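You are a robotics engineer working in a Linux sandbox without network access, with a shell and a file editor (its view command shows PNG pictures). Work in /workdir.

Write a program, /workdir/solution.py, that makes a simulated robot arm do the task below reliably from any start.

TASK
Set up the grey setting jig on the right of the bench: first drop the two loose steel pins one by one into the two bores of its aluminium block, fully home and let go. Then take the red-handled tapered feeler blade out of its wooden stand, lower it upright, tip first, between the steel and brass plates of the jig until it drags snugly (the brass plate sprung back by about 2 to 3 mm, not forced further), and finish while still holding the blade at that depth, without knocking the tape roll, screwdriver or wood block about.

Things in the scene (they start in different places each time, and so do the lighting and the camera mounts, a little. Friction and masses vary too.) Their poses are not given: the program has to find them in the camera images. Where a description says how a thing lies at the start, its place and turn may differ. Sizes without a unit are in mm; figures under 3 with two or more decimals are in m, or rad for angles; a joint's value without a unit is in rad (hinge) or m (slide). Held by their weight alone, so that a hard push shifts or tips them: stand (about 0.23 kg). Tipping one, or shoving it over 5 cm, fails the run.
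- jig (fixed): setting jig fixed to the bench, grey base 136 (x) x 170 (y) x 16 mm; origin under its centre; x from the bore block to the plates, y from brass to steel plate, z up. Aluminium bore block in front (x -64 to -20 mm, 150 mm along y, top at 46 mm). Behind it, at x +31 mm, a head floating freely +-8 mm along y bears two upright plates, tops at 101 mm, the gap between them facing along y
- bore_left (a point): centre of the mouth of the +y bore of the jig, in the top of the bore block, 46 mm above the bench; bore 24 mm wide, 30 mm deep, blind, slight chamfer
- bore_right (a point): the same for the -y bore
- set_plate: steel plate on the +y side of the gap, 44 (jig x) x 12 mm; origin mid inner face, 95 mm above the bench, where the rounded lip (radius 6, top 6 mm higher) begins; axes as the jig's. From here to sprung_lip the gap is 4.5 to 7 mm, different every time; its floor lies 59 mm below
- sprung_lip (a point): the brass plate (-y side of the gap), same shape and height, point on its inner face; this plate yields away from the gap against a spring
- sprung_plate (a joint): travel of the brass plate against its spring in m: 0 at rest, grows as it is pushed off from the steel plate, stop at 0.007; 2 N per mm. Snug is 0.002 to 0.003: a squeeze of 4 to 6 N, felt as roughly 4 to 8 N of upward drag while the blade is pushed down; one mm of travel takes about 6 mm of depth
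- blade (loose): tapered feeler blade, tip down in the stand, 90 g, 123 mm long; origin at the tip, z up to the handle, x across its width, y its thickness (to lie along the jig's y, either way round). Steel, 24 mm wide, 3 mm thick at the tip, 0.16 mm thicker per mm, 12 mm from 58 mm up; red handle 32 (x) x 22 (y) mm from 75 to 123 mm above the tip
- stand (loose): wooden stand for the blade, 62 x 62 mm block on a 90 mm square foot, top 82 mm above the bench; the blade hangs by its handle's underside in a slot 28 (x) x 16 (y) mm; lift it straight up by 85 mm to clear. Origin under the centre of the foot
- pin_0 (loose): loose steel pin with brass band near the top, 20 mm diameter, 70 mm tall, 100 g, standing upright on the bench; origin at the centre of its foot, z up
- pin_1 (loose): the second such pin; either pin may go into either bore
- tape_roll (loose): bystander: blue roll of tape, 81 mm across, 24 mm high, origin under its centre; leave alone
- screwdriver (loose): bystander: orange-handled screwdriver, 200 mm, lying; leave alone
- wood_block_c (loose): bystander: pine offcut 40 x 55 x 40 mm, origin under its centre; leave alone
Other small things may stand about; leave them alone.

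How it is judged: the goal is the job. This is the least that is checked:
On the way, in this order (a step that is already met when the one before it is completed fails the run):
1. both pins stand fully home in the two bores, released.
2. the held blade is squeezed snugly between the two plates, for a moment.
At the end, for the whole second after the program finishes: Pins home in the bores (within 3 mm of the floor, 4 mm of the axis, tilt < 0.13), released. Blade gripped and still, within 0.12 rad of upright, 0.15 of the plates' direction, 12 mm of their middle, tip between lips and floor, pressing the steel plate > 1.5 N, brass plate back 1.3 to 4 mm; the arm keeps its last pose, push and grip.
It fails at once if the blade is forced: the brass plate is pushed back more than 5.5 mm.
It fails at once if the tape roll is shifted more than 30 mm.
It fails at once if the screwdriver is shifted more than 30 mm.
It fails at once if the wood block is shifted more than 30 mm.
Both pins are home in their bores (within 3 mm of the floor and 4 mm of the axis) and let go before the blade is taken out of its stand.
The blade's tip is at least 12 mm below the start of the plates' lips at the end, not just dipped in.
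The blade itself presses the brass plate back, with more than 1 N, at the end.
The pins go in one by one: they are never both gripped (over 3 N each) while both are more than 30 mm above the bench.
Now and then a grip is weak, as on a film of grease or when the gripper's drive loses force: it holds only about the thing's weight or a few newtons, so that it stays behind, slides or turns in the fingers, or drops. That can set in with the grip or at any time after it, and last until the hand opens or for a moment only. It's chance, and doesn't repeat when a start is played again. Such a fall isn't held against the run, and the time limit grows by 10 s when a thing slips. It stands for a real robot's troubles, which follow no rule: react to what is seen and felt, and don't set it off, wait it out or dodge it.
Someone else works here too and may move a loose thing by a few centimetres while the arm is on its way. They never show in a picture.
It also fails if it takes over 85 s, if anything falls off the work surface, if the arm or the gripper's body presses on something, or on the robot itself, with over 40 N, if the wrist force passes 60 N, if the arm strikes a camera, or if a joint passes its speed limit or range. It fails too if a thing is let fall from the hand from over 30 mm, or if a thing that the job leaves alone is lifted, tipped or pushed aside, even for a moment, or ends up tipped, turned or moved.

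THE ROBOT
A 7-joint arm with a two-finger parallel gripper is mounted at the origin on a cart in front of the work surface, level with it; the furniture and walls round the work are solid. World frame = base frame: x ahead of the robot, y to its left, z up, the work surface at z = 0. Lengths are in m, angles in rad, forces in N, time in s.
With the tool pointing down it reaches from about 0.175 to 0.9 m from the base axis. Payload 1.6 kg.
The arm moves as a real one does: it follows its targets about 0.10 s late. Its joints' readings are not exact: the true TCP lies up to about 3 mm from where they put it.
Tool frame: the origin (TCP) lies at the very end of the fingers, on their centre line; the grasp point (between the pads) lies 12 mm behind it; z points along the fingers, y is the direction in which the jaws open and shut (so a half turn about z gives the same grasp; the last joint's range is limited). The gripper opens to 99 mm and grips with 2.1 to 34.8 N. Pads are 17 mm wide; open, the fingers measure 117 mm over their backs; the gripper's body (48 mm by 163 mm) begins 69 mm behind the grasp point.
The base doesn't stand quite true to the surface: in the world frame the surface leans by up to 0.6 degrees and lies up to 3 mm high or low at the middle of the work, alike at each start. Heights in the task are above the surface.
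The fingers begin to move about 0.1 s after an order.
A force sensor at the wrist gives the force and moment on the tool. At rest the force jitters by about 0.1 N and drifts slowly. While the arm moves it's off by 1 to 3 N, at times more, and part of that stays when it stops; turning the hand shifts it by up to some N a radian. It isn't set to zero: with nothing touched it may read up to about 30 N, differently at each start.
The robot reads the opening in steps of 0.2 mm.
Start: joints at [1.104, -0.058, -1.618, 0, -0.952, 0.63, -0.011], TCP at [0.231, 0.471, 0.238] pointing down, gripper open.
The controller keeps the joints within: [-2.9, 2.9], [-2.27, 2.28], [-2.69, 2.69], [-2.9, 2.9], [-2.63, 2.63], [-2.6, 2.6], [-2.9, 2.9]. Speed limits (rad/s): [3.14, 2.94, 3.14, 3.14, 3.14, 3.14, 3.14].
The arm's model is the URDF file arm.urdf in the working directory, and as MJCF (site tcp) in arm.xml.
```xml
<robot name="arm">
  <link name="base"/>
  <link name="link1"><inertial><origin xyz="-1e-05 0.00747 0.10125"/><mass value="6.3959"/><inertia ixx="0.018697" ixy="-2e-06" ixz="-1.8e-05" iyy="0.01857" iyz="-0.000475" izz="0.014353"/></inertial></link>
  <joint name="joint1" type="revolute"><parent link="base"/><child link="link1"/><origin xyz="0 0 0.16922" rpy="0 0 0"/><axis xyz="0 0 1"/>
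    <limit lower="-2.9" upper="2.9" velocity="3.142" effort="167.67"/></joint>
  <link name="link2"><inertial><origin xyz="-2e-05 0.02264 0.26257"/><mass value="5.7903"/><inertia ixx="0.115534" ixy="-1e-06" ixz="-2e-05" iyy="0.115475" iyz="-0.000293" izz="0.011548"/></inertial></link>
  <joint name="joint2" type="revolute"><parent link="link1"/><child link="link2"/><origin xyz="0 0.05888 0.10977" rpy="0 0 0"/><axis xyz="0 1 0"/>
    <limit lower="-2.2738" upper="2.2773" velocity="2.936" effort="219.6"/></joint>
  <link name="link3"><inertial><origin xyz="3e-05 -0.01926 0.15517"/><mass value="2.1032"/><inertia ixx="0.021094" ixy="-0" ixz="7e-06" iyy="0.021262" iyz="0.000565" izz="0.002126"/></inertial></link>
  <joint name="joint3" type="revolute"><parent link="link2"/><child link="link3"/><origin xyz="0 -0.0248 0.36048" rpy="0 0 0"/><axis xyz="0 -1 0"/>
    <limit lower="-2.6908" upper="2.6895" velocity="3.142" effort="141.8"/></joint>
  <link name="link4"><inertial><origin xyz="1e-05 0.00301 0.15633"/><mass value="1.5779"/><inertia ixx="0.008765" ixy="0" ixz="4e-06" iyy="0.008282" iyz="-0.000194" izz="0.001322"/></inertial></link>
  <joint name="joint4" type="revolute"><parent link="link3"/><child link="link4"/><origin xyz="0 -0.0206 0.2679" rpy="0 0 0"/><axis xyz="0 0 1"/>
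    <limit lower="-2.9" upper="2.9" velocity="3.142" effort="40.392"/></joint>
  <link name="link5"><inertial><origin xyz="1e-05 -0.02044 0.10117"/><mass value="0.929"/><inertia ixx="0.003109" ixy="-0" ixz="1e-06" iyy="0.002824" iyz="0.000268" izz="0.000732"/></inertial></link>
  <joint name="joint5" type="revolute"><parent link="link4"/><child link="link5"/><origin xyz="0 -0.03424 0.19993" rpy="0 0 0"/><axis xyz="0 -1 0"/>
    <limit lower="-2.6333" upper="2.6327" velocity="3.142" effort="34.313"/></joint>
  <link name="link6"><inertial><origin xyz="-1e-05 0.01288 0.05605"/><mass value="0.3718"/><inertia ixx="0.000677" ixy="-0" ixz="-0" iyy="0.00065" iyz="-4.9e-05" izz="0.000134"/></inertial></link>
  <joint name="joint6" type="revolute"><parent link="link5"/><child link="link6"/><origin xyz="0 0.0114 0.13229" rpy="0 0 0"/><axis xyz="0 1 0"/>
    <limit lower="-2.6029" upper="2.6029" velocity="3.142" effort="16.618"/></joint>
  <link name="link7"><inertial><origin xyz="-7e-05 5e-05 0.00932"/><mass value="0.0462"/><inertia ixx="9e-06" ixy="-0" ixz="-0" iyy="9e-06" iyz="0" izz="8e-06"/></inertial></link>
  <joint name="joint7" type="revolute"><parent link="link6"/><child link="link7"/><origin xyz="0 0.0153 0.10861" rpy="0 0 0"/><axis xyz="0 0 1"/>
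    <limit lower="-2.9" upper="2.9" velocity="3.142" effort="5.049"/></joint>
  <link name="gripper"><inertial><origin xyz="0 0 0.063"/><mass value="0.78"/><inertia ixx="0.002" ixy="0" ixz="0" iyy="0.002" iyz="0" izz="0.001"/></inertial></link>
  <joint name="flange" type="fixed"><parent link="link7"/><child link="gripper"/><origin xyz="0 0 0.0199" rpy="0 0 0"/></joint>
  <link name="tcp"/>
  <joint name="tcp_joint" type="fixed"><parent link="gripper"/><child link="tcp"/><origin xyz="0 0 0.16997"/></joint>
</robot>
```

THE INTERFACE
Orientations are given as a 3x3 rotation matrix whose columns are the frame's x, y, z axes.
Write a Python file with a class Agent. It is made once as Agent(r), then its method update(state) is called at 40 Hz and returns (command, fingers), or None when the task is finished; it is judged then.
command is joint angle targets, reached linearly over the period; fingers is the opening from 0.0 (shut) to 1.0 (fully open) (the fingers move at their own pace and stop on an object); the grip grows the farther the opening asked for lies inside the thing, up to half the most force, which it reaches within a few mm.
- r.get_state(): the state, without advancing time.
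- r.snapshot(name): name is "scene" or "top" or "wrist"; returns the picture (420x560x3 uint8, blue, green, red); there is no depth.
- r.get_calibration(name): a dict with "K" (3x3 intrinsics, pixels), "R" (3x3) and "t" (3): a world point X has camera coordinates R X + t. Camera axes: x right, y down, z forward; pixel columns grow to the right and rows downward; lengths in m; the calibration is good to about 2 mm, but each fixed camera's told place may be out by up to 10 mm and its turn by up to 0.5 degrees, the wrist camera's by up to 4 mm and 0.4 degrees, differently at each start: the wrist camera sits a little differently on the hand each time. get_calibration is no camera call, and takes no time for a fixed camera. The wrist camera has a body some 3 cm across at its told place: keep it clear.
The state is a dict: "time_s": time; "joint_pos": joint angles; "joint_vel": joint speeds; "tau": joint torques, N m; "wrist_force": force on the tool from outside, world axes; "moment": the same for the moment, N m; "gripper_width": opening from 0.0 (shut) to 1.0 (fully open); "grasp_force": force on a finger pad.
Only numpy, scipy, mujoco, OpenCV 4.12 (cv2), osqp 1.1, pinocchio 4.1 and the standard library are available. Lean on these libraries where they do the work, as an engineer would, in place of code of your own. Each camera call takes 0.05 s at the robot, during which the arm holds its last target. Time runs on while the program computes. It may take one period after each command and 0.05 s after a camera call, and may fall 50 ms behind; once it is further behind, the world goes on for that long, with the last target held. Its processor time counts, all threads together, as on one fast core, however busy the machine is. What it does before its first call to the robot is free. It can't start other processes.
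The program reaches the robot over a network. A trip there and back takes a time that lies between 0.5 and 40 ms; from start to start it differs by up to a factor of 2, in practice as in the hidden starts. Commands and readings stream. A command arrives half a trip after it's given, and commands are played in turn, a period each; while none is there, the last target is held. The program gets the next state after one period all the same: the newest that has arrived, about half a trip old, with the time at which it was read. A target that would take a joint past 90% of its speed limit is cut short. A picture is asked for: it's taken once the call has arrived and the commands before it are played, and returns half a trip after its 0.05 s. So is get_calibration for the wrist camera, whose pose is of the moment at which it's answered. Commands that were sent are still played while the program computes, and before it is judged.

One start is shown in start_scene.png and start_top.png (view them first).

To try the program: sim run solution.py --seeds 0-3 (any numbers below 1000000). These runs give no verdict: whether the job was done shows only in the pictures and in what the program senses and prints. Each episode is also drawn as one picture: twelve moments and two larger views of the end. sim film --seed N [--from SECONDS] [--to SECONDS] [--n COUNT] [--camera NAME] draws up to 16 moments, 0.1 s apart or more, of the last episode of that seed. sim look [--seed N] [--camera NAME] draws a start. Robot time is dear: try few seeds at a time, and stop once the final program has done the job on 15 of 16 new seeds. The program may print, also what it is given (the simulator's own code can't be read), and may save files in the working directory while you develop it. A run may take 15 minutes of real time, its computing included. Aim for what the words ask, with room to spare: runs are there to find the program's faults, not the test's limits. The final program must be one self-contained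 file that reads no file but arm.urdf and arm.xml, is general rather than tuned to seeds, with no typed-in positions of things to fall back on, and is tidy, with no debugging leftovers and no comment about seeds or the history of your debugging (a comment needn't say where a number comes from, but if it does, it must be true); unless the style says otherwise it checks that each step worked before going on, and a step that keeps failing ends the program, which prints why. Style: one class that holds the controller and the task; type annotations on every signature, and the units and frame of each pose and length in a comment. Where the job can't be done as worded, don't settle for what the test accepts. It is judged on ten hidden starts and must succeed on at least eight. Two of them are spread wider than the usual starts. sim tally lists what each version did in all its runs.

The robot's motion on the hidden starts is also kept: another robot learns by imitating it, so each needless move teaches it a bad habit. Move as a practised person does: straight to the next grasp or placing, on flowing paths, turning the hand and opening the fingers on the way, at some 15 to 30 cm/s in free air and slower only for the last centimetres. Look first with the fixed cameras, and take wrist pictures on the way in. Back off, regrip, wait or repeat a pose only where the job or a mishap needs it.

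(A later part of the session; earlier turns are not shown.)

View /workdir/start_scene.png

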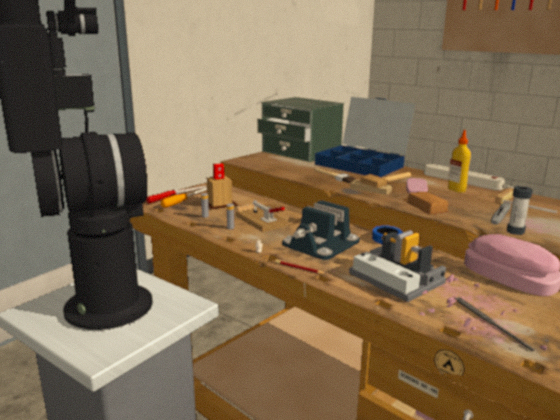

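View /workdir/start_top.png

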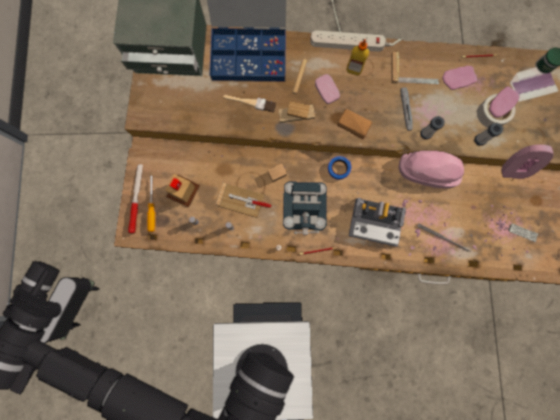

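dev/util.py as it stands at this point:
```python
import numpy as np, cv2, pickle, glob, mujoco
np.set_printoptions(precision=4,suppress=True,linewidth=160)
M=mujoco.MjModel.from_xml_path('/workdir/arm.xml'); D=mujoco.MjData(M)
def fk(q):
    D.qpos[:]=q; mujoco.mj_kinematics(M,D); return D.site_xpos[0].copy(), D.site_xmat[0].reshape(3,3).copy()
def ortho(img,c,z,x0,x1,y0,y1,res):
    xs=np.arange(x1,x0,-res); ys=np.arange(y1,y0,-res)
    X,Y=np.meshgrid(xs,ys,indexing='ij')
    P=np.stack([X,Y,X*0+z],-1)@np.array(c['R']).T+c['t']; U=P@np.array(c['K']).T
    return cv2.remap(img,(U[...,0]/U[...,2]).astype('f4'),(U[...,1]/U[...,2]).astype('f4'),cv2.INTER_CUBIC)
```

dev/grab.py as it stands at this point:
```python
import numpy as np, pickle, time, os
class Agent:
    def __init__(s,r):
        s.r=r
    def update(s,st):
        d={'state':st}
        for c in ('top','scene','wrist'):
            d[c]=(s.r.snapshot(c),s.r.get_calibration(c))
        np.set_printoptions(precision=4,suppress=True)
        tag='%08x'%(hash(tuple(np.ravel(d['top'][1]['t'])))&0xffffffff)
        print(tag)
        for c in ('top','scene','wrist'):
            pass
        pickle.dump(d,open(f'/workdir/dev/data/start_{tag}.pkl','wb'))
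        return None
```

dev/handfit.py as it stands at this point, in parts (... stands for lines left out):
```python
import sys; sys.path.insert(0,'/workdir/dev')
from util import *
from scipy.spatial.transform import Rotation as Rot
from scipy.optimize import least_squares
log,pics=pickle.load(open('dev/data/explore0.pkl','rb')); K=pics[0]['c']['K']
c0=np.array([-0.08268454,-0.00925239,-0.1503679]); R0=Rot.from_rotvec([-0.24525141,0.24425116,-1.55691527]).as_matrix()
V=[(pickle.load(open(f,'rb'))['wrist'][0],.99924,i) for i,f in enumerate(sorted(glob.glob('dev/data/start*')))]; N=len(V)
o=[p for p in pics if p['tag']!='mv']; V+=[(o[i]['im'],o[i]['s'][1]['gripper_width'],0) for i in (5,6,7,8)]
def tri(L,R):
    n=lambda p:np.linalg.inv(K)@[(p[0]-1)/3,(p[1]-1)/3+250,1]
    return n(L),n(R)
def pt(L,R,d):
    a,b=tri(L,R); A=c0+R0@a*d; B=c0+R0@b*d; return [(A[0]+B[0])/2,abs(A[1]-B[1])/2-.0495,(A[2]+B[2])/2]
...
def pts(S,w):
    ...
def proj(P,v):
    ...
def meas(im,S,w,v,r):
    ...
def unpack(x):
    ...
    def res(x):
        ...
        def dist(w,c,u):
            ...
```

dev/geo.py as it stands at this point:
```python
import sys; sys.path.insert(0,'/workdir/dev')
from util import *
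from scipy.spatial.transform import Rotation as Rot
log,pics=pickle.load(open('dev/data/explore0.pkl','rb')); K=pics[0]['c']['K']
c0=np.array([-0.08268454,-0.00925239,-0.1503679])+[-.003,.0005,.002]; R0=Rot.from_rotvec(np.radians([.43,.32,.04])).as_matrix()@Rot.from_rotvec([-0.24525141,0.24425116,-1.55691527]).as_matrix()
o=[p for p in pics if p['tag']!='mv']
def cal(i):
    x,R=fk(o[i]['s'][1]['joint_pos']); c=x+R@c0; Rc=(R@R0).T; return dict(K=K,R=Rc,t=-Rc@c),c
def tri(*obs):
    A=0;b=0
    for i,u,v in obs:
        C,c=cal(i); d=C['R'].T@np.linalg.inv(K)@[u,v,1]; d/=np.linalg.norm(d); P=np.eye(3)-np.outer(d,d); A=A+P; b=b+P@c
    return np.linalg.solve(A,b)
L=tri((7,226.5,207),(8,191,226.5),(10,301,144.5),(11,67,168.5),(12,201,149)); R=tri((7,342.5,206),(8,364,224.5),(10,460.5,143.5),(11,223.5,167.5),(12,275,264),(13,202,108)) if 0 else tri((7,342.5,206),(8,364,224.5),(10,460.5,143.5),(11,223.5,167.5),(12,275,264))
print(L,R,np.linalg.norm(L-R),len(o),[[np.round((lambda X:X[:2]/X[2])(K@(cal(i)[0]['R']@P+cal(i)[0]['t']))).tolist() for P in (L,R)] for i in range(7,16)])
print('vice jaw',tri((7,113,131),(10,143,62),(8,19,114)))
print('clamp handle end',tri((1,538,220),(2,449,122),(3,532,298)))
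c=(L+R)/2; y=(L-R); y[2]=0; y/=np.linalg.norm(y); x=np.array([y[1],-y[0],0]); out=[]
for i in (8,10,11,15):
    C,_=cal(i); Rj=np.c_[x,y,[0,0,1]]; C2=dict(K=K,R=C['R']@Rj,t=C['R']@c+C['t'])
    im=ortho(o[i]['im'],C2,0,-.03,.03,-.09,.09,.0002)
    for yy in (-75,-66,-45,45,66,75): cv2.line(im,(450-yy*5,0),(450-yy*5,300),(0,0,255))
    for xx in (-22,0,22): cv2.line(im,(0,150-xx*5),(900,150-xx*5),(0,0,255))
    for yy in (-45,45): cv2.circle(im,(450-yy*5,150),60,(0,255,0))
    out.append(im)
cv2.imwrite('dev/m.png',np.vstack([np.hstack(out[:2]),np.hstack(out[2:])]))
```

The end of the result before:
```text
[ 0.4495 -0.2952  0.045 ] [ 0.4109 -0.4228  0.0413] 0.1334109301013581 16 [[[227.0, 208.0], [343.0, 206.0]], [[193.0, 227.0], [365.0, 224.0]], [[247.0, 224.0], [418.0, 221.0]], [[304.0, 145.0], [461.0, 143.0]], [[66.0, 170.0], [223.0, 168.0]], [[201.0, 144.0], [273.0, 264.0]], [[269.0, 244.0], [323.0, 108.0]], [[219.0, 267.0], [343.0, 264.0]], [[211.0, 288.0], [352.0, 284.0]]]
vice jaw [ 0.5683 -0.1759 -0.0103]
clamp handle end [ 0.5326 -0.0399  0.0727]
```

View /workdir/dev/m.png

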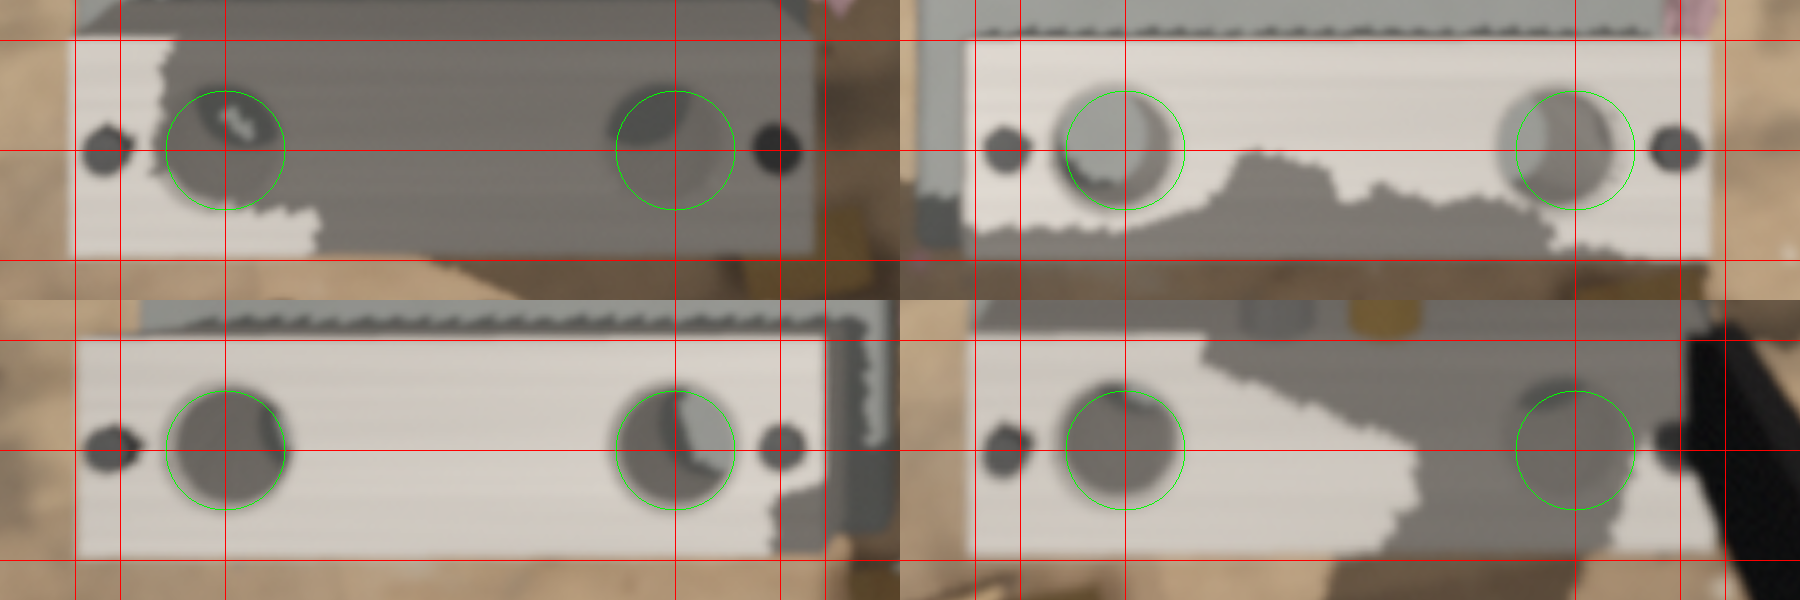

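```bash
cd /workdir; cat > dev/p1_head.py <<'E'
"""Set up the setting jig: two pins into its bores, then the feeler blade snugly between its plates.

Lengths are in m, angles in rad, forces in N and times in s; px are picture pixels.
World frame: the robot's base frame. Hand frame: the tool frame turned half round its y axis, so its origin
is the TCP, z runs up the fingers, y along the jaws' travel and x towards the wrist camera.
Jig, pin and blade frames are those of the task description.
"""
from __future__ import annotations

from collections import deque
from typing import Any, Callable, Generator, Sequence

import cv2
import mujoco
import numpy as np
from scipy.spatial.transform import Rotation

Array = np.ndarray
Pose = np.ndarray  # x, y, z (m), yaw, pitch, roll (rad, about z, then y, then x), in the frame named at its use
View = tuple[Array, Array]  # BGR picture; 3x4 projection from a frame (m) to px
Step = Generator[None, None, Any]  # a part of the task; it yields once per control period


class Agent:
    """Perception, motion and task sequence."""

    PERIOD = 0.025  # s
    EXPOSURE_AGE = 0.05  # s from a picture's exposure to the first state read after it
    MAX_OPENING = 0.099  # m between the pads
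    WORKSPACE = ((0.28, 0.78), (-0.62, 0.62))  # m, world x and y ranges that are searched

    # Straight edges of a finger's outline, measured in wrist pictures; m, hand frame, y from the pad's face.
    FINGER_EDGES = 1e-3 * np.array([
        [[7.24, 6.32, 0.0], [7.58, 8.66, 40.0]], [[12.24, 8.46, 42.9], [12.4, 9.9, 67.0]],
        [[16.7, 13.0, 71.3], [16.7, 31.0, 71.3]], [[-6.13, -0.24, 44.0], [-6.13, -0.24, 4.0]],
        [[7.24, 3.6, 0.0], [7.24, 4.9, 0.0]], [[12.24, 6.0, 42.9], [12.24, 7.0, 42.9]]])
    PALM_EDGE = 1e-3 * np.array([[20.22, -30.0, 86.9], [20.22, -8.0, 86.9]])  # m, hand frame

    PIN_RADIUS, PIN_LENGTH = 0.010, 0.070  # m
    PIN_BAND = (0.057, 0.065)  # m, pin z range of the brass band
    HANDLE_SPAN = (0.075, 0.123)  # m, blade z range of the handle
    HANDLE_THICKNESS = 0.022  # m, along blade y
    TIP_THICKNESS, TAPER = 0.003, 0.16  # m; m of thickness per m of blade
    STAND_TOP = 0.082  # m above the bench
    BORE_X, BORE_Y, SCREW_Y = -0.042, 0.045, 0.067  # m, jig frame; bores and screw heads lie at +-y
    BLOCK_TOP, BORE_FLOOR = 0.046, 0.016  # m, jig z
    PLATES_X, LIP_Z, GAP_FLOOR = 0.031, 0.095, 0.036  # m, jig frame
    LIP_RADIUS = 0.006  # m, also half a plate's thickness
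    SNUG_TRAVEL = 0.0025  # m of the brass plate along jig y
#CONST

    def __init__(self, r: Any) -> None:
        cv2.setNumThreads(1)
        self.robot = r
        self.model = mujoco.MjModel.from_xml_path("arm.xml")
        self.data = mujoco.MjData(self.model)

        # Shapes are corners of convex solids (m, the thing's frame); in a list, later ones hide earlier ones.
        low, high = self.PIN_BAND
        self.pin = self._cylinder(0, 0, self.PIN_RADIUS, 0, self.PIN_LENGTH)
        self.pin_parts = [self._cylinder(0, 0, self.PIN_RADIUS, *span)
                          for span in ((0, low), (low, high), (high, self.PIN_LENGTH))]
        self.handle = self._box((-0.016, 0.016), (-0.011, 0.011), self.HANDLE_SPAN)
        self.steel = np.vstack([self._box((-0.012, 0.012), (-half, half), (z,))
                                for half, z in ((0.0015, 0.0), (0.006, 0.058), (0.006, 0.075))])
        self.block_top = self._box((-0.064, -0.020), (-0.075, 0.075), (self.BLOCK_TOP,))
        self.screws = [self._cylinder(self.BORE_X, y, 0.0047, self.BLOCK_TOP, self.BLOCK_TOP + 0.001)
                       for y in (self.SCREW_Y, -self.SCREW_Y)]
        arc = np.linspace(0, np.pi, 9)
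        profile = [(self.LIP_RADIUS * np.cos(a), self.LIP_Z + self.LIP_RADIUS * np.sin(a)) for a in arc]
        profile += [(-self.LIP_RADIUS, self.GAP_FLOOR), (self.LIP_RADIUS, self.GAP_FLOOR)]
        self.plate = np.array([(self.PLATES_X + x, y, z) for x in (-0.022, 0.022) for y, z in profile])
#INIT

    # ------------------------------------------------------------------ geometry

    @staticmethod
    def _box(xs: Sequence[float], ys: Sequence[float], zs: Sequence[float]) -> Array:
        """Corners of an axis-aligned box (m, the frame of the arguments)."""
        return np.array([(x, y, z) for x in xs for y in ys for z in zs])

    @staticmethod
    def _cylinder(x: float, y: float, radius: float, bottom: float, top: float) -> Array:
        """Rim points of a cylinder along z (m, the frame of the arguments)."""
        turn = np.linspace(0, 2 * np.pi, 20, endpoint=False)
        return np.array([(x + radius * np.cos(a), y + radius * np.sin(a), z) for z in (bottom, top) for a in turn])

    @staticmethod
    def _frame(pose: Pose) -> Array:
        """4x4 transform (m) of a pose, or a stack of them for a stack of poses."""
        frame = np.zeros(pose.shape[:-1] + (4, 4))
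        frame[..., :3, :3] = Rotation.from_euler("ZYX", pose[..., 3:]).as_matrix()
        frame[..., :3, 3] = pose[..., :3]
        frame[..., 3, 3] = 1
        return frame

    @staticmethod
    def _place(frame: Array, points: Array) -> Array:
        """Points (m) carried through a transform or projection matrix, or through each of a stack."""
        return points @ np.swapaxes(frame[..., :3, :3], -1, -2) + frame[..., None, :3, 3]

    def _project(self, projection: Array, points: Array) -> Array:
        """Pixels of points (m, the projection's frame)."""
        rays = self._place(projection, points)
        return rays[..., :2] / rays[..., 2:]

    @staticmethod
    def _unproject(projection: Array, pixels: Array, height: float) -> Array:
        """x, y (m, the projection's frame) at which the pixels' rays cross z = height (m)."""
        plane = np.c_[projection[:, :2], projection[:, 2] * height + projection[:, 3]]
        return cv2.perspectiveTransform(pixels.reshape(1, -1, 2).astype(float), np.linalg.inv(plane))[0]

    @staticmethod
    def _grid(centre: Pose, spans: dict[int, tuple[float, float]]) -> Array:
        """Poses round a centre, in its frame; spans maps a pose index to a half range and a step (m or rad)."""
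        axes = [np.arange(-round(spans[i][0] / spans[i][1]), round(spans[i][0] / spans[i][1]) + 1) * spans[i][1]
                if i in spans else [0.0] for i in range(6)]
        return centre + np.stack(np.meshgrid(*axes, indexing="ij"), -1).reshape(-1, 6)

    @staticmethod
    def _nearest_turn(angle: float, wanted: float, period: float) -> float:
        """The angle plus the whole number of periods that brings it nearest the wanted one (all rad)."""
        return angle + period * round((wanted - angle) / period)

E
cat > dev/p2_vision.py <<'E'
    # ------------------------------------------------------------------ picture tools

    @staticmethod
    def _sample(image: Array, pixels: Array, method: int = cv2.INTER_LINEAR) -> Array:
        """Picture values at a 2-D array of pixels; NaN outside the picture."""
        return cv2.remap(image, pixels.astype(np.float32), None, method, borderValue=(np.nan,) * 3)

    @staticmethod
    def _greyness(image: Array) -> Array:
        """0 on bench wood, lit or shaded, and 1 on bare metal."""
        blueness = np.log((image[..., 0] + 2) / (image[..., 2] + 2))
        sparse = blueness[::4, ::4]
        warm = sparse[sparse < -0.28]
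        wood = np.median(warm) if warm.size > 500 else -0.35
        return np.clip((blueness - wood) / -wood * 1.6 - 0.25, 0, 1)

    @staticmethod
    def _redness(image: Array) -> Array:
        """1 on the handle's red, lit or shaded, and 0 on wood, brass and grey."""
        return np.clip((np.log((image[..., 2] + 5) / (image[..., 1] + 5)) - 0.55) / 0.35, 0, 1)

    def _hide(self, view: View, points: Array, margin: int = 2) -> None:
        """Blank a convex solid (m, the view's frame) and a margin (px) round it out of the picture."""
        hull = cv2.convexHull(np.round(self._project(view[1], points)).astype(np.int32))
        cv2.fillConvexPoly(view[0], hull, (np.nan,) * 3)
        cv2.polylines(view[0], [hull], True, (np.nan,) * 3, 2 * margin)

    def _match(self, field: Array, projection: Array, shape: Array, poses: Array, rim: float = 2.5) -> Array:
        """For each pose (projection's frame): the field inside the shape's outline less that a rim (px) outside."""
        turn = np.linspace(0, 2 * np.pi, 10, endpoint=False)
        directions = np.c_[np.cos(turn), np.sin(turn)].astype(np.float32)
        corners = self._project((projection @ self._frame(poses)).astype(np.float32), shape.astype(np.float32))
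        extremes = np.take_along_axis(corners, (directions @ corners.swapaxes(1, 2)).argmax(2)[..., None], 1)
        outline = np.concatenate([extremes, (extremes + np.roll(extremes, 1, 1)) / 2], 1)
        outward = rim * np.vstack([directions, (directions + np.roll(directions, 1, 0)) / 2])
        core = (outline + outline.mean(1, keepdims=True)) / 2
        inside = self._sample(field, np.concatenate([outline - outward, core], 1))
        outside = self._sample(field, outline + outward)
        return np.nan_to_num(inside, nan=0.3).mean(1) - np.nan_to_num(outside, nan=0.3).mean(1)

    def _outline(self, projection: Array, parts: Sequence[Array]) -> tuple[Array, Array]:
        """Points (m, the parts' frame) along the visible outlines of convex parts, and the outlines' directions."""
        points, tangents = np.zeros((0, 3)), np.zeros((0, 3))
        for part in parts:
            pixels = self._project(projection, part).astype(np.float32)
            order = cv2.convexHull(pixels, returnPoints=False)[:, 0]
            hull = pixels[order]
            visible = [cv2.pointPolygonTest(hull, p.tolist(), True) < -1.5 for p in self._project(projection, points)]
            loop = np.append(order, order[0])
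            run = np.r_[0, np.cumsum(np.linalg.norm(np.diff(pixels[loop], axis=0), axis=1))]  # px
            place = np.interp(np.arange(1, run[-1] - 0.1, max(2.5, run[-1] / 90)), run, np.arange(len(loop)))
            side = place.astype(int)
            along = part[loop[side + 1]] - part[loop[side]]
            points = np.vstack([points[visible], part[loop[side]] + along * (place - side)[:, None]])
            tangents = np.vstack([tangents[visible], along])
        return points, tangents

    def _normals(self, projection: Array, points: Array, tangents: Array) -> tuple[Array, Array]:
        """Pixels of outline points (m, the projection's frame) and the outline's unit normals in the picture."""
        pixels = self._project(projection, points)
        along = self._project(projection, points + 0.01 * tangents) - pixels
        return pixels, along[:, ::-1] * (1, -1) / np.linalg.norm(along, axis=1, keepdims=True)

    def _find_edges(self, image: Array, pixels: Array, normals: Array, reach: float) -> tuple[Array, Array]:
        """Offset (px) of the clearest edge within reach (px) along each normal, and its weight (NaN if hidden).

        A change of hue counts for more than one of brightness, which may only be a shadow's edge.
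        """
        steps = np.arange(-reach - 1, reach + 1.1, 0.5)
        profile = self._sample(image, pixels[:, None] + normals[:, None] * steps[:, None], cv2.INTER_CUBIC)
        hue = profile.mean(1, keepdims=True) + 1
        hue /= np.linalg.norm(hue, axis=2, keepdims=True)
        change = profile[:, 2:] - profile[:, :-2]
        strength = np.nan_to_num(np.linalg.norm(change - 0.85 * (change * hue).sum(2, keepdims=True) * hue, axis=2))
        before, here, after = strength[:, :-2], strength[:, 1:-1], strength[:, 2:]
        merit = here * (here >= before) * (here > after) * np.exp(-0.7 * (steps[2:-2] / reach) ** 2)
        best = np.arange(len(pixels)), merit.argmax(1)
        shift = (before[best] - after[best]) / (before[best] - 2 * here[best] + after[best] - 1e-6)
        weight = np.clip(merit[best] / 1.5 - 0.8, 0, 1) + 0 * hue[:, 0, 0]
        return steps[2:-2][best[1]] + 0.25 * np.clip(shift, -1, 1), weight

    def _fit(self, view: View, outline: Callable[[Array], tuple[Array, Array]], prior: Pose, covariance: Array,
             reaches: Sequence[float] = (4, 2.5, 2), start: Pose | None = None) -> tuple[Pose, Array, float]:
        """Pull a thing's outline onto the picture's edges, searching ever shorter reaches (px).

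        Poses and their covariances (m, rad) are in the view's frame. Returns the pose, its covariance and
        the share of the outline in sight that lies on an edge.
        """
        image, projection = view
        pose = (prior if start is None else start).copy()
        stiffness = np.linalg.inv(covariance)
        information, support = stiffness, 0.0
        nudges = np.vstack([np.zeros(6), 1e-5 * np.eye(6)])
        for reach in reaches:
            seen_from = projection @ self._frame(pose)
            points, tangents = outline(seen_from)
            pixels, normals = self._normals(seen_from, points, tangents)
            offsets, weight = self._find_edges(image, pixels, normals, reach)
            in_sight, weight = np.isfinite(weight).sum(), np.nan_to_num(weight)
            moved = ((self._project(projection @ self._frame(pose + nudges), points) - pixels) * normals).sum(2)
            slope, step = moved[1:].T / 1e-5, np.zeros(6)
            for tolerance in reach * np.array([0.6, 0.35, 0.25, 0.2]):  # px
                trust = weight / (1 + ((offsets - slope @ step) / tolerance) ** 2)
                information = stiffness + slope.T * trust @ slope
                step = np.linalg.solve(information, slope.T @ (trust * offsets) + stiffness @ (prior - pose))
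            pose += step
            support = weight[abs(offsets - slope @ step) < 0.8].sum() / max(in_sight, 0.3 * len(points))
        return pose, np.linalg.inv(information), support

    def _fit_parts(self, view: View, parts: Sequence[Array], prior: Pose, spread: Sequence[float] | Array,
                   start: Pose | None = None) -> tuple[Pose, Array, float]:
        """_fit for convex parts; spread holds the prior's standard deviations or its covariance (m, rad)."""
        covariance = np.diag(np.square(spread) + 1e-12) if np.ndim(spread) == 1 else spread
        return self._fit(view, lambda projection: self._outline(projection, parts), prior, covariance, start=start)

    # ------------------------------------------------------------------ cameras

    def _fixed_view(self, name: str) -> View:
        """A picture from a fixed camera; world frame."""
        camera = self.robot.get_calibration(name)
        return self.robot.snapshot(name).astype(np.float32), camera["K"] @ np.c_[camera["R"], camera["t"]]

    def _calibrate_wrist(self) -> None:
        """Find how the wrist camera sits on the resting hand from the outline of the fingers in its picture."""
        image = self.robot.snapshot("wrist").astype(np.float32)
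        camera = self.robot.get_calibration("wrist")
        told = camera["K"] @ np.c_[camera["R"], camera["t"]] @ self._hand_frame(self.state["joint_pos"])
        finger = self.FINGER_EDGES + (0, self._opening() / 2, 0)
        edges = np.vstack([finger, finger * (1, -1, 1), [self.PALM_EDGE]])
        samples = [(a + (b - a) * share, b - a) for a, b in edges
                   for share in np.linspace(0.12, 0.88, 12 if np.linalg.norm(b - a) > 0.01 else 3)]
        outline = tuple(np.array(samples).swapaxes(0, 1))
        covariance = np.diag(np.square([0.003] * 3 + [0.005] * 3))  # m, rad
        silhouette = cv2.cvtColor(np.clip(image.max(2), 40, 62), cv2.COLOR_GRAY2BGR)
        rough = self._fit((silhouette, told), lambda _: outline, np.zeros(6), covariance, (20, 12, 6))[0]
        shift, _, support = self._fit((image, told), lambda _: outline, np.zeros(6), covariance, (3, 2), rough)
        if support < 0.5:
            raise RuntimeError("the wrist camera does not show the fingers where they should be")
        self.wrist_projection = told @ self._frame(shift)

    def _wrist_view(self) -> tuple[View, Array]:
        """A wrist picture (world frame) with the hand blanked out, and the hand's world transform at exposure."""
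        image = self.robot.snapshot("wrist").astype(np.float32)
        self._sense(self.robot.get_state())
        times = [state["time_s"] for state in self.history]
        joints = np.array([state["joint_pos"] for state in self.history])
        hand = self._hand_frame(np.array([np.interp(times[-1] - self.EXPOSURE_AGE, times, q) for q in joints.T]))
        pad = self._opening() / 2  # m, hand y
        for side in (1, -1):
            for box in (((-0.007, 0.008), (pad, pad + 0.008), (0.0, 0.045)),
                        ((-0.012, 0.013), (pad, pad + 0.010), (0.043, 0.08)),
                        ((-0.016, 0.017), (pad, pad + 0.036), (0.071, 0.09))):  # m, hand frame
                self._hide((image, self.wrist_projection), self._box(*box) * (1, side, 1), 1)
        self._hide((image, self.wrist_projection), self._box((-0.02, 0.021), (-0.08, 0.08), (0.082, 0.1)))
        return (image, self.wrist_projection @ np.linalg.inv(hand)), hand

    # ------------------------------------------------------------------ finding things with the fixed cameras

    def _in_workspace(self, points: Array) -> Array:
        """Which of the x, y points (m, world) lie in the searched area."""
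        low, high = np.transpose(self.WORKSPACE)
        return ((points > low) & (points < high)).all(-1)

    def _spots(self, field: Array, projection: Array, height: float, count: int) -> Array:
        """x, y (m, world, taken at z = height) of the strongest small spots in a field of the top picture."""
        response = cv2.GaussianBlur(field, (0, 0), 2) - cv2.GaussianBlur(field, (0, 0), 6)
        rows, columns = np.nonzero((response == cv2.dilate(response, np.ones((7, 7)))) & (response > 0.1))
        order = np.argsort(-response[rows, columns])
        if not order.size:
            return np.zeros((0, 2))
        points = self._unproject(projection, np.c_[columns, rows][order], height)
        return points[self._in_workspace(points)][:count]

    def _spot_upright(self, top: View, scene: View, colour: Callable[[Array], Array], shape: Array,
                      base: float) -> list[tuple[float, Pose]]:
        """Scores and world poses, best first, at which both fixed cameras show the shape upright at z = base."""
        from_top, from_side = colour(top[0]), colour(cv2.GaussianBlur(scene[0], (0, 0), 0.8))
        found = []
        for x, y in self._spots(from_top, top[1], base + shape[:, 2].max() - 0.02, 10):
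            poses = self._grid(np.array([x, y, base, 0, 0, 0]), {0: (0.008, 0.002), 1: (0.008, 0.002)})
            top_scores = self._match(from_top, top[1], shape, poses, 1.5)
            pose = poses[top_scores.argmax()]
            slack = self._grid(pose, {1: (0.027, 0.003), 2: (0.016, 0.004)})  # the cameras disagree by this much
            side_score = self._match(from_side, scene[1], shape, slack, 1.5).max()
            found.append((side_score * np.sqrt(max(top_scores.max(), 0)), pose))
        found.sort(key=lambda entry: -entry[0])
        return [(score, pose) for i, (score, pose) in enumerate(found)
                if all(np.linalg.norm(pose - better) > 0.02 for _, better in found[:i])]

    def _spot_jig(self, top: View) -> Pose:
        """World pose of the jig: a bright oblong of the bore block's size with the dark head behind it."""
        image, projection = top
        brightness = image.min(2)
        best_misfit, best = 0.03, None  # m of length plus width
        for level in range(70, 230, 10):
            contours, _ = cv2.findContours((brightness > level).astype(np.uint8), cv2.RETR_LIST,
                                           cv2.CHAIN_APPROX_SIMPLE)
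            for contour in contours:
                if len(contour) < 4 or not 300 < cv2.contourArea(contour) < 1200:
                    continue
                rim = self._unproject(projection, contour, self.BLOCK_TOP)
                centre, size, degrees = cv2.minAreaRect(rim.astype(np.float32))
                misfit = abs(max(size) - 0.150) + abs(min(size) - 0.044)
                if misfit < best_misfit and self._in_workspace(np.array(centre)):
                    best_misfit, best = misfit, (centre, np.radians(degrees + 90 * (size[0] > size[1])))
        if best is None:
            raise RuntimeError("the jig is not in the top picture")
        (x, y), yaw = best
        poses = np.array([[x - self.BORE_X * np.cos(a), y - self.BORE_X * np.sin(a), 0,
                           self._nearest_turn(a, 0, 2 * np.pi), 0, 0] for a in (yaw, yaw + np.pi)])
        head = self._box((0.0, 0.015, 0.045), np.linspace(-0.06, 0.06, 7), (self.GAP_FLOOR,))  # m, jig frame
        warmth = self._sample(image[..., 2], self._project(projection @ self._frame(poses), head)).mean(1)
        return self._fit_parts(top, [self.block_top], poses[warmth.argmin()], (0.005, 0.005, 0, 0.05, 0, 0))[0]

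    # ------------------------------------------------------------------ measuring with the wrist camera

    def _see_pin(self, view: View, guess: Pose, spread: Array | None) -> tuple[Pose, Array] | None:
        """World pose and covariance of the upright pin near the guess; spread is the guess's, if it was measured."""
        grey = self._greyness(view[0])
        poses = self._grid(guess, {0: (0.075, 0.005), 1: (0.075, 0.005)})
        scores = self._match(grey, view[1], self.pin[::2], poses) - 2 * np.linalg.norm(poses - guess, axis=1)
        poses = self._grid(poses[scores.argmax()], {0: (0.0045, 0.0015), 1: (0.0045, 0.0015)})
        scores = self._match(grey, view[1], self.pin[::2], poses)
        return self._refine(view, self.pin_parts, guess, spread, poses[scores.argmax()], scores.max(), 0.0)

    def _see_blade(self, view: View, guess: Pose, spread: Array | None) -> tuple[Pose, Array] | None:
        """As _see_pin, for the upright blade."""
        red = self._redness(view[0])
        poses = self._grid(guess, {0: (0.078, 0.006), 1: (0.078, 0.006)})
        scores = self._match(red, view[1], self.handle, poses, 4) - np.linalg.norm(poses - guess, axis=1)
        poses = self._grid(poses[scores.argmax()], {0: (0.004, 0.002), 1: (0.004, 0.002), 3: (1.5, 0.1)})
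        scores = self._match(red, view[1], self.handle, poses)
        return self._refine(view, [self.handle], guess, spread, poses[scores.argmax()], scores.max(), 0.2)

    def _refine(self, view: View, parts: Sequence[Array], guess: Pose, spread: Array | None, match: Pose,
                score: float, turn: float) -> tuple[Pose, Array] | None:
        """Edge fit from a colour match, fused with the last look unless the thing has moved (world frame).

        turn is the standard deviation of the match's yaw.
        """
        if spread is None or np.linalg.norm((match - guess)[:2]) > 0.006:
            guess, spread = match, np.diag(np.square([0.01, 0.01, 0.003, turn, 0, 0]))
        arm_error = np.diag(np.square([0.0005, 0.0005, 0.0003, turn / 5, 0, 0]) + 1e-12)  # m, rad between looks
        pose, spread, support = self._fit_parts(view, parts, guess, spread + arm_error, match)
        self._note("refine", score=score, support=support, pose=pose, sd=np.sqrt(np.diag(spread))[:4])
        return (pose, spread) if score > 0.3 and support > 0.45 else None

    def _see_jig(self, view: View) -> bool:
        """Update the jig's world pose from the bore block's outline and its two screw heads."""
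        image, projection = view
        start = self.jig
        if not self.jig_measured:
            shade = np.log(image[..., 1] + 5)
            dark_spots = np.clip(cv2.morphologyEx(np.nan_to_num(shade), cv2.MORPH_BLACKHAT, np.ones((17, 17))), 0, 0.6)
            poses = self._grid(self.jig, {0: (0.026, 0.002), 1: (0.026, 0.002)})
            scores = sum(self._match(dark_spots, projection, screw[:20:2], poses, 2) for screw in self.screws)
            scores += self._match(np.log(image[..., 0] + 5), projection, self.block_top, poses, 3)
            start = poses[scores.argmax()]
        pose, _, support = self._fit_parts(view, [self.block_top][:0] + self.jig_marks, start,
                                           (0.003, 0.003, 0.003, 0.02, 0, 0))
        self._note("jig", support=support, pose=pose, d=(pose - self.jig) * 1000)
        if support > 0.4:
            self.jig, self.jig_measured = pose, True
        return support > 0.4

E
sed -i 's/\[self.block_top\]\[:0\] + self.jig_marks/[self.block_top, *self.screws]/' dev/p2_vision.py
cat > dev/off.py <<'E'
import sys,time; sys.path.insert(0,'/workdir/dev')
from util import *
import os
src=open('/workdir/solution.py').read() if 0 else ''.join(open(f'/workdir/dev/{f}.py').read() for f in ('p1_head','p2_vision'))
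exec(src)
class Fake:
    def snapshot(s,n): return s.d[n][0]
    def get_calibration(s,n): return s.d[n][1]
    def get_state(s): return s.d['state']
class A(Agent):
    def _hand_frame(s,q):
        x,R=fk(q); T=np.eye(4); T[:3,:3]=R*[-1,1,-1]; T[:3,3]=x; return T
    def _opening(s): return s.state['gripper_width']*.099
    def _sense(s,st): s.state=st; s.history=[st]
    def _note(s,n,**k): print('  ',n,k)
def draw(a,view,parts,pose,im,col=(0,255,0),f=1,off=(0,0)):
    P=view[1]@a._frame(pose); p,_=a._outline(P,parts)
    for u in a._project(P,p): cv2.circle(im,(int((u[0]-off[0]+.5)*f),int((u[1]-off[1]+.5)*f)),1 if f>2 else 0,col,-1)
def crop(a,view,parts,pose,size=300):
    u=a._project(view[1]@a._frame(pose),np.vstack(parts)); c=(u.min(0)+u.max(0))/2; h=int((u.max(0)-u.min(0)).max()/2+15); o=c.astype(int)-h
    im=cv2.warpAffine(np.nan_to_num(view[0]),np.array([[1,0,-o[0]],[0,1,-o[1]]],float),(2*h,2*h)); im=cv2.resize((255*(im/255)**.75).astype('u1'),(size,size),interpolation=cv2.INTER_CUBIC)
    draw(a,view,parts,pose,im,f=size/2/h,off=o); return im
def sheet(ims,n,f='/workdir/dev/m.png'):
    ims=ims+[ims[0]*0]*(-len(ims)%n); cv2.imwrite(f,np.vstack([np.hstack(ims[i:i+n]) for i in range(0,len(ims),n)]))
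if __name__=='__main__':
    r=Fake(); a=A(r)
    for f in sorted(glob.glob('dev/data/start*'))[::-1]:
        r.d=pickle.load(open(f,'rb')); a._sense(r.d['state']); t=time.process_time()
        top,scene=a._fixed_view('top'),a._fixed_view('scene')
        pins=a._spot_upright(top,scene,a._greyness,a.pin[::2],0); bl=a._spot_upright(top,scene,a._redness,a.handle,.007); t1=time.process_time(); a.jig=a._spot_jig(top); t2=time.process_time(); a._calibrate_wrist(); t3=time.process_time()
        K=r.d['wrist'][1]['K']; E=np.linalg.inv(K)@a.wrist_projection; c=-E[:,:3].T@E[:,3]*[-1,1,-1]-[-0.08268454,-0.00925239,-0.1503679]
        rv=Rotation.from_matrix((E[:,:3]*[-1,1,-1]).T@Rotation.from_rotvec([-0.24525141,0.24425116,-1.55691527]).as_matrix().T).as_rotvec()
        print(f[-7:-4],np.round([s for s,p in pins[:4]],2),np.round([s for s,p in bl[:2]],2),pins[0][1][:2].round(2),pins[1][1][:2].round(2),bl[0][1][:2].round(2),a.jig[[0,1,3]].round(2),(c*1000).round(1),np.degrees(rv).round(2),np.round([t1-t,t2-t1,t3-t2],3))
    log,pics=pickle.load(open('dev/data/explore0.pkl','rb')); o=[p for p in pics if p['tag']!='mv']; ims=[]
    def wv(i):
        r.d={'wrist':(o[i]['im'],0),'state':o[i]['s'][1]}; return a._wrist_view()[0]
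    for g,see,parts,I in ((pins[0][1],a._see_pin,a.pin_parts,(1,4,2,3)),(pins[1][1],a._see_pin,a.pin_parts,(1,4,2,3)),(bl[0][1],a._see_blade,[a.handle],(5,6))):
        sp=None
        for i in I:
            t=time.process_time(); v=wv(i); x=see(v,g,sp); print(time.process_time()-t)
            if x: g,sp=x
            ims.append(crop(a,v,parts,g))
    a.jig_measured=False
    for i in range(7,16):
        t=time.process_time(); v=wv(i); a._see_jig(v); print(time.process_time()-t); ims.append(crop(a,v,[a.block_top,*a.screws],a.jig))
    sheet(ims,5)
E
OMP_NUM_THREADS=1 python3 dev/off.py
```

View /workdir/dev/m.png

```text
017 [0.36 0.3  0.3  0.29] [0.67 0.11] [ 0.53 -0.28] [ 0.61 -0.26] [0.62 0.25] [ 0.47 -0.36 -0.08] [ 1.6 -2.2  3.3] [-0.13  0.26 -0.27] [0.034 0.021 0.016]
016 [0.55 0.47 0.33 0.29] [0.49 0.1 ] [0.56 0.21] [0.46 0.09] [0.65 0.24] [ 0.46 -0.4  -0.09] [-2.4 -2.1  3. ] [-0.02  0.13 -0.12] [0.03  0.023 0.014]
015 [0.46 0.41 0.41 0.32] [0.52 0.03] [0.43 0.17] [ 0.66 -0.26] [0.65 0.31] [ 0.53 -0.39 -0.27] [ 0.7 -4.9  3. ] [ 0.14 -0.02 -0.01] [0.027 0.023 0.014]
014 [0.63 0.62 0.4  0.29] [0.57 0.12] [0.42 0.1 ] [0.43 0.16] [0.6  0.28] [ 0.47 -0.38  0.22] [-2.5 -0.3  1.7] [ 0.15  0.3  -0.03] [0.029 0.023 0.014]
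013 [0.74 0.58 0.33 0.22] [0.56 0.07] [0.47 0.11] [0.51 0.14] [0.57 0.28] [ 0.45 -0.41 -0.15] [-0.9  0.3  2.8] [-0.12  0.3  -0.15] [0.027 0.024 0.014]
012 [0.7  0.65 0.49 0.33] [0.32 0.1 ] [0.43 0.15] [0.47 0.07] [0.51 0.25] [ 0.52 -0.4  -0.2 ] [ 0.6 -1.5  3.2] [ 0.11  0.26 -0.12] [0.03  0.023 0.014]
011 [0.68 0.64 0.3  0.28] [0.62 0.1 ] [0.43 0.04] [0.49 0.23] [0.63 0.29] [ 0.42 -0.39 -0.28] [-3.9 -0.4 -0.4] [-0.11  0.23 -0.18] [0.029 0.022 0.014]
010 [0.44 0.41 0.41 0.37] [0.55 0.11] [ 0.68 -0.21] [0.49 0.24] [0.61 0.24] [ 0.42 -0.38 -0.22] [-3.  -3.7 -0.9] [0.24 0.2  0.09] [0.029 0.024 0.014]
009 [0.69 0.63 0.37 0.33] [0.56 0.09] [0.48 0.11] [0.48 0.18] [0.68 0.25] [ 0.53 -0.37  0.16] [-1.  -0.   2.3] [-0.03  0.43 -0.04] [0.028 0.023 0.014]
008 [0.38 0.36 0.36 0.31] [0.61 0.09] [0.42 0.04] [ 0.71 -0.26] [0.63 0.26] [ 0.47 -0.4   0.16] [-1.6 -3.2  1.7] [-0.15  0.2  -0.16] [0.029 0.023 0.014]
007 [0.44 0.4  0.27 0.27] [0.58 0.08] [0.46 0.12] [0.47 0.05] [0.63 0.29] [ 0.52 -0.43 -0.17] [-0.7 -2.7  1.4] [0.07 0.14 0.1 ] [0.03  0.022 0.014]
006 [0.66 0.55 0.32 0.32] [0.59 0.11] [0.44 0.12] [0.46 0.04] [0.68 0.23] [ 0.53 -0.44 -0.07] [-0.7 -0.2  3.6] [0.19 0.2  0.09] [0.026 0.022 0.014]
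005 [0.46 0.41 0.37 0.35] [0.64 0.05] [0.4  0.14] [ 0.39 -0.06] [0.63 0.29] [ 0.45 -0.4  -0.14] [ 2.  -0.8 -1.2] [-0.06  0.18 -0.08] [0.029 0.024 0.014]
004 [0.5  0.38 0.36 0.34] [0.59 0.5 ] [0.44 0.15] [ 0.46 -0.02] [0.49 0.34] [ 0.32 -0.21  3.13] [ 0.1 -1.4 -2.6] [0.17 0.11 0.15] [0.03  0.023 0.014]
003 [0.56 0.56 0.28 0.26] [0.64 0.04] [0.47 0.25] [0.48 0.06] [0.63 0.24] [ 0.47 -0.39  0.1 ] [-0.1 -1.   2.4] [ 0.2   0.11 -0.01] [0.029 0.023 0.014]
002 [0.64 0.63 0.32 0.31] [0.68 0.06] [0.5  0.11] [0.51 0.18] [0.67 0.23] [ 0.46 -0.38 -0.24] [-3.8 -1.   0.6] [-0.14  0.29 -0.24] [0.029 0.024 0.014]
001 [0.46 0.37 0.37 0.35] [0.68 0.09] [ 0.65 -0.28] [0.46 0.22] [0.67 0.26] [ 0.43 -0.4   0.27] [-2.1 -4.   1.5] [0.22 0.16 0.1 ] [0.029 0.022 0.013]
000 [0.62 0.61 0.36 0.35] [0.61 0.08] [0.47 0.07] [0.5  0.13] [0.65 0.22] [ 0.47 -0.37 -0.3 ] [-2.6  0.1  2. ] [0.27 0.14 0.1 ] [0.03  0.025 0.014]
   refine {'score': np.float32(0.92222863), 'support': np.float64(0.7678571428571429), 'pose': array([ 0.491 ,  0.1245, -0.0018, -0.    , -0.    , -0.    ]), 'sd': array([0.0003, 0.0009, 0.0027, 0.    ])}
0.011545445000000099
   refine {'score': np.float32(0.9558557), 'support': np.float64(1.0), 'pose': array([ 0.4911,  0.1248, -0.0017, -0.    ,  0.    , -0.    ]), 'sd': array([0.0003, 0.0003, 0.0015, 0.    ])}
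0.007359532999999807
   refine {'score': np.float32(0.9556033), 'support': np.float64(0.6746987951807228), 'pose': array([ 0.4911,  0.1252, -0.0015, -0.    , -0.    ,  0.    ]), 'sd': array([0.0002, 0.0003, 0.0011, 0.    ])}
0.00695682299999989
   refine {'score': np.float32(0.88708013), 'support': np.float64(0.6375), 'pose': array([ 0.4911,  0.1243, -0.0009, -0.    , -0.    ,  0.    ]), 'sd': array([0.0002, 0.0002, 0.0008, 0.    ])}
0.007066693000000068
   refine {'score': np.float32(0.92731965), 'support': np.float64(0.7857142857142857), 'pose': array([ 0.491 ,  0.1245, -0.0018, -0.    , -0.    , -0.    ]), 'sd': array([0.0003, 0.0009, 0.0027, 0.    ])}
0.006767591999999878
   refine {'score': np.float32(0.9564253), 'support': np.float64(1.0), 'pose': array([ 0.491 ,  0.1248, -0.0017, -0.    ,  0.    , -0.    ]), 'sd': array([0.0003, 0.0003, 0.0015, 0.    ])}
0.007240013000000101
   refine {'score': np.float32(0.9557234), 'support': np.float64(0.6626506024096386), 'pose': array([ 0.4911,  0.1253, -0.0015, -0.    , -0.    ,  0.    ]), 'sd': array([0.0002, 0.0003, 0.0011, 0.    ])}
0.008242212999999943
   refine {'score': np.float32(0.8888749), 'support': np.float64(0.625), 'pose': array([ 0.4911,  0.1243, -0.0009, -0.    , -0.    ,  0.    ]), 'sd': array([0.0002, 0.0002, 0.0008, 0.    ])}
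0.008293812999999872
   refine {'score': np.float32(0.7539242), 'support': np.float64(0.6065573770491803), 'pose': array([0.6377, 0.2263, 0.0006, 0.2577, 0.    , 0.    ]), 'sd': array([0.0009, 0.0002, 0.0023, 0.0187])}
0.008433923999999982
   refine {'score': np.float32(0.7780526), 'support': np.float64(0.9090909090909091), 'pose': array([ 0.6355,  0.2259, -0.0033,  0.2766, -0.    ,  0.    ]), 'sd': array([0.0006, 0.0001, 0.0011, 0.0113])}
0.008042324000000045
   jig {'support': np.float64(0.6358076734304265), 'pose': array([ 0.4736, -0.3697,  0.0006, -0.2905, -0.    ,  0.    ]), 'd': array([ 0.6054, -1.2399,  0.5611,  5.4379, -0.    ,  0.    ])}
0.013613655999999974
   jig {'support': np.float64(0.700698791486214), 'pose': array([ 0.4717, -0.3692, -0.0037, -0.291 , -0.    ,  0.    ]), 'd': array([-1.8264,  0.4965, -4.2587, -0.5016, -0.    ,  0.    ])}
0.003592472000000013
   jig {'support': np.float64(0.6787455802837515), 'pose': array([ 0.4713, -0.3689, -0.0045, -0.2901, -0.    ,  0.    ]), 'd': array([-0.4355,  0.3045, -0.8203,  0.922 , -0.    , -0.    ])}
0.0034851109999998187
   jig {'support': np.float64(0.9915966386554622), 'pose': array([ 0.4716, -0.3691, -0.0039, -0.2937, -0.    ,  0.    ]), 'd': array([ 0.2553, -0.1363,  0.6247, -3.6231,  0.    ,  0.    ])}
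0.003700361000000152
   jig {'support': np.float64(0.9427375784828432), 'pose': array([ 0.4717, -0.3712, -0.0024, -0.291 , -0.    ,  0.    ]), 'd': array([ 0.1592, -2.0973,  1.5252,  2.6609,  0.    , -0.    ])}
0.0033864409999999623
   jig {'support': np.float64(0.8486942252893558), 'pose': array([ 0.4721, -0.3705, -0.0036, -0.294 , -0.    ,  0.    ]), 'd': array([ 0.3451,  0.6534, -1.1909, -2.9499,  0.    ,  0.    ])}
0.003287751999999866
   jig {'support': np.float64(0.8938409355865128), 'pose': array([ 0.4729, -0.3689, -0.0028, -0.2922,  0.    ,  0.    ]), 'd': array([ 0.8431,  1.6529,  0.7128,  1.7832,  0.    , -0.    ])}
0.003117031000000159
   jig {'support': np.float64(0.7323962934506245), 'pose': array([ 0.4734, -0.3696, -0.0019, -0.2904,  0.    ,  0.    ]), 'd': array([ 0.4671, -0.6856,  0.9228,  1.8039,  0.    ,  0.    ])}
0.0034684209999999993
   jig {'support': np.float64(0.7766402704875984), 'pose': array([ 0.4737, -0.3701, -0.0015, -0.2863,  0.    ,  0.    ]), 'd': array([ 0.3188, -0.5111,  0.4329,  4.1144,  0.    ,  0.    ])}
0.0035239419999999466
```

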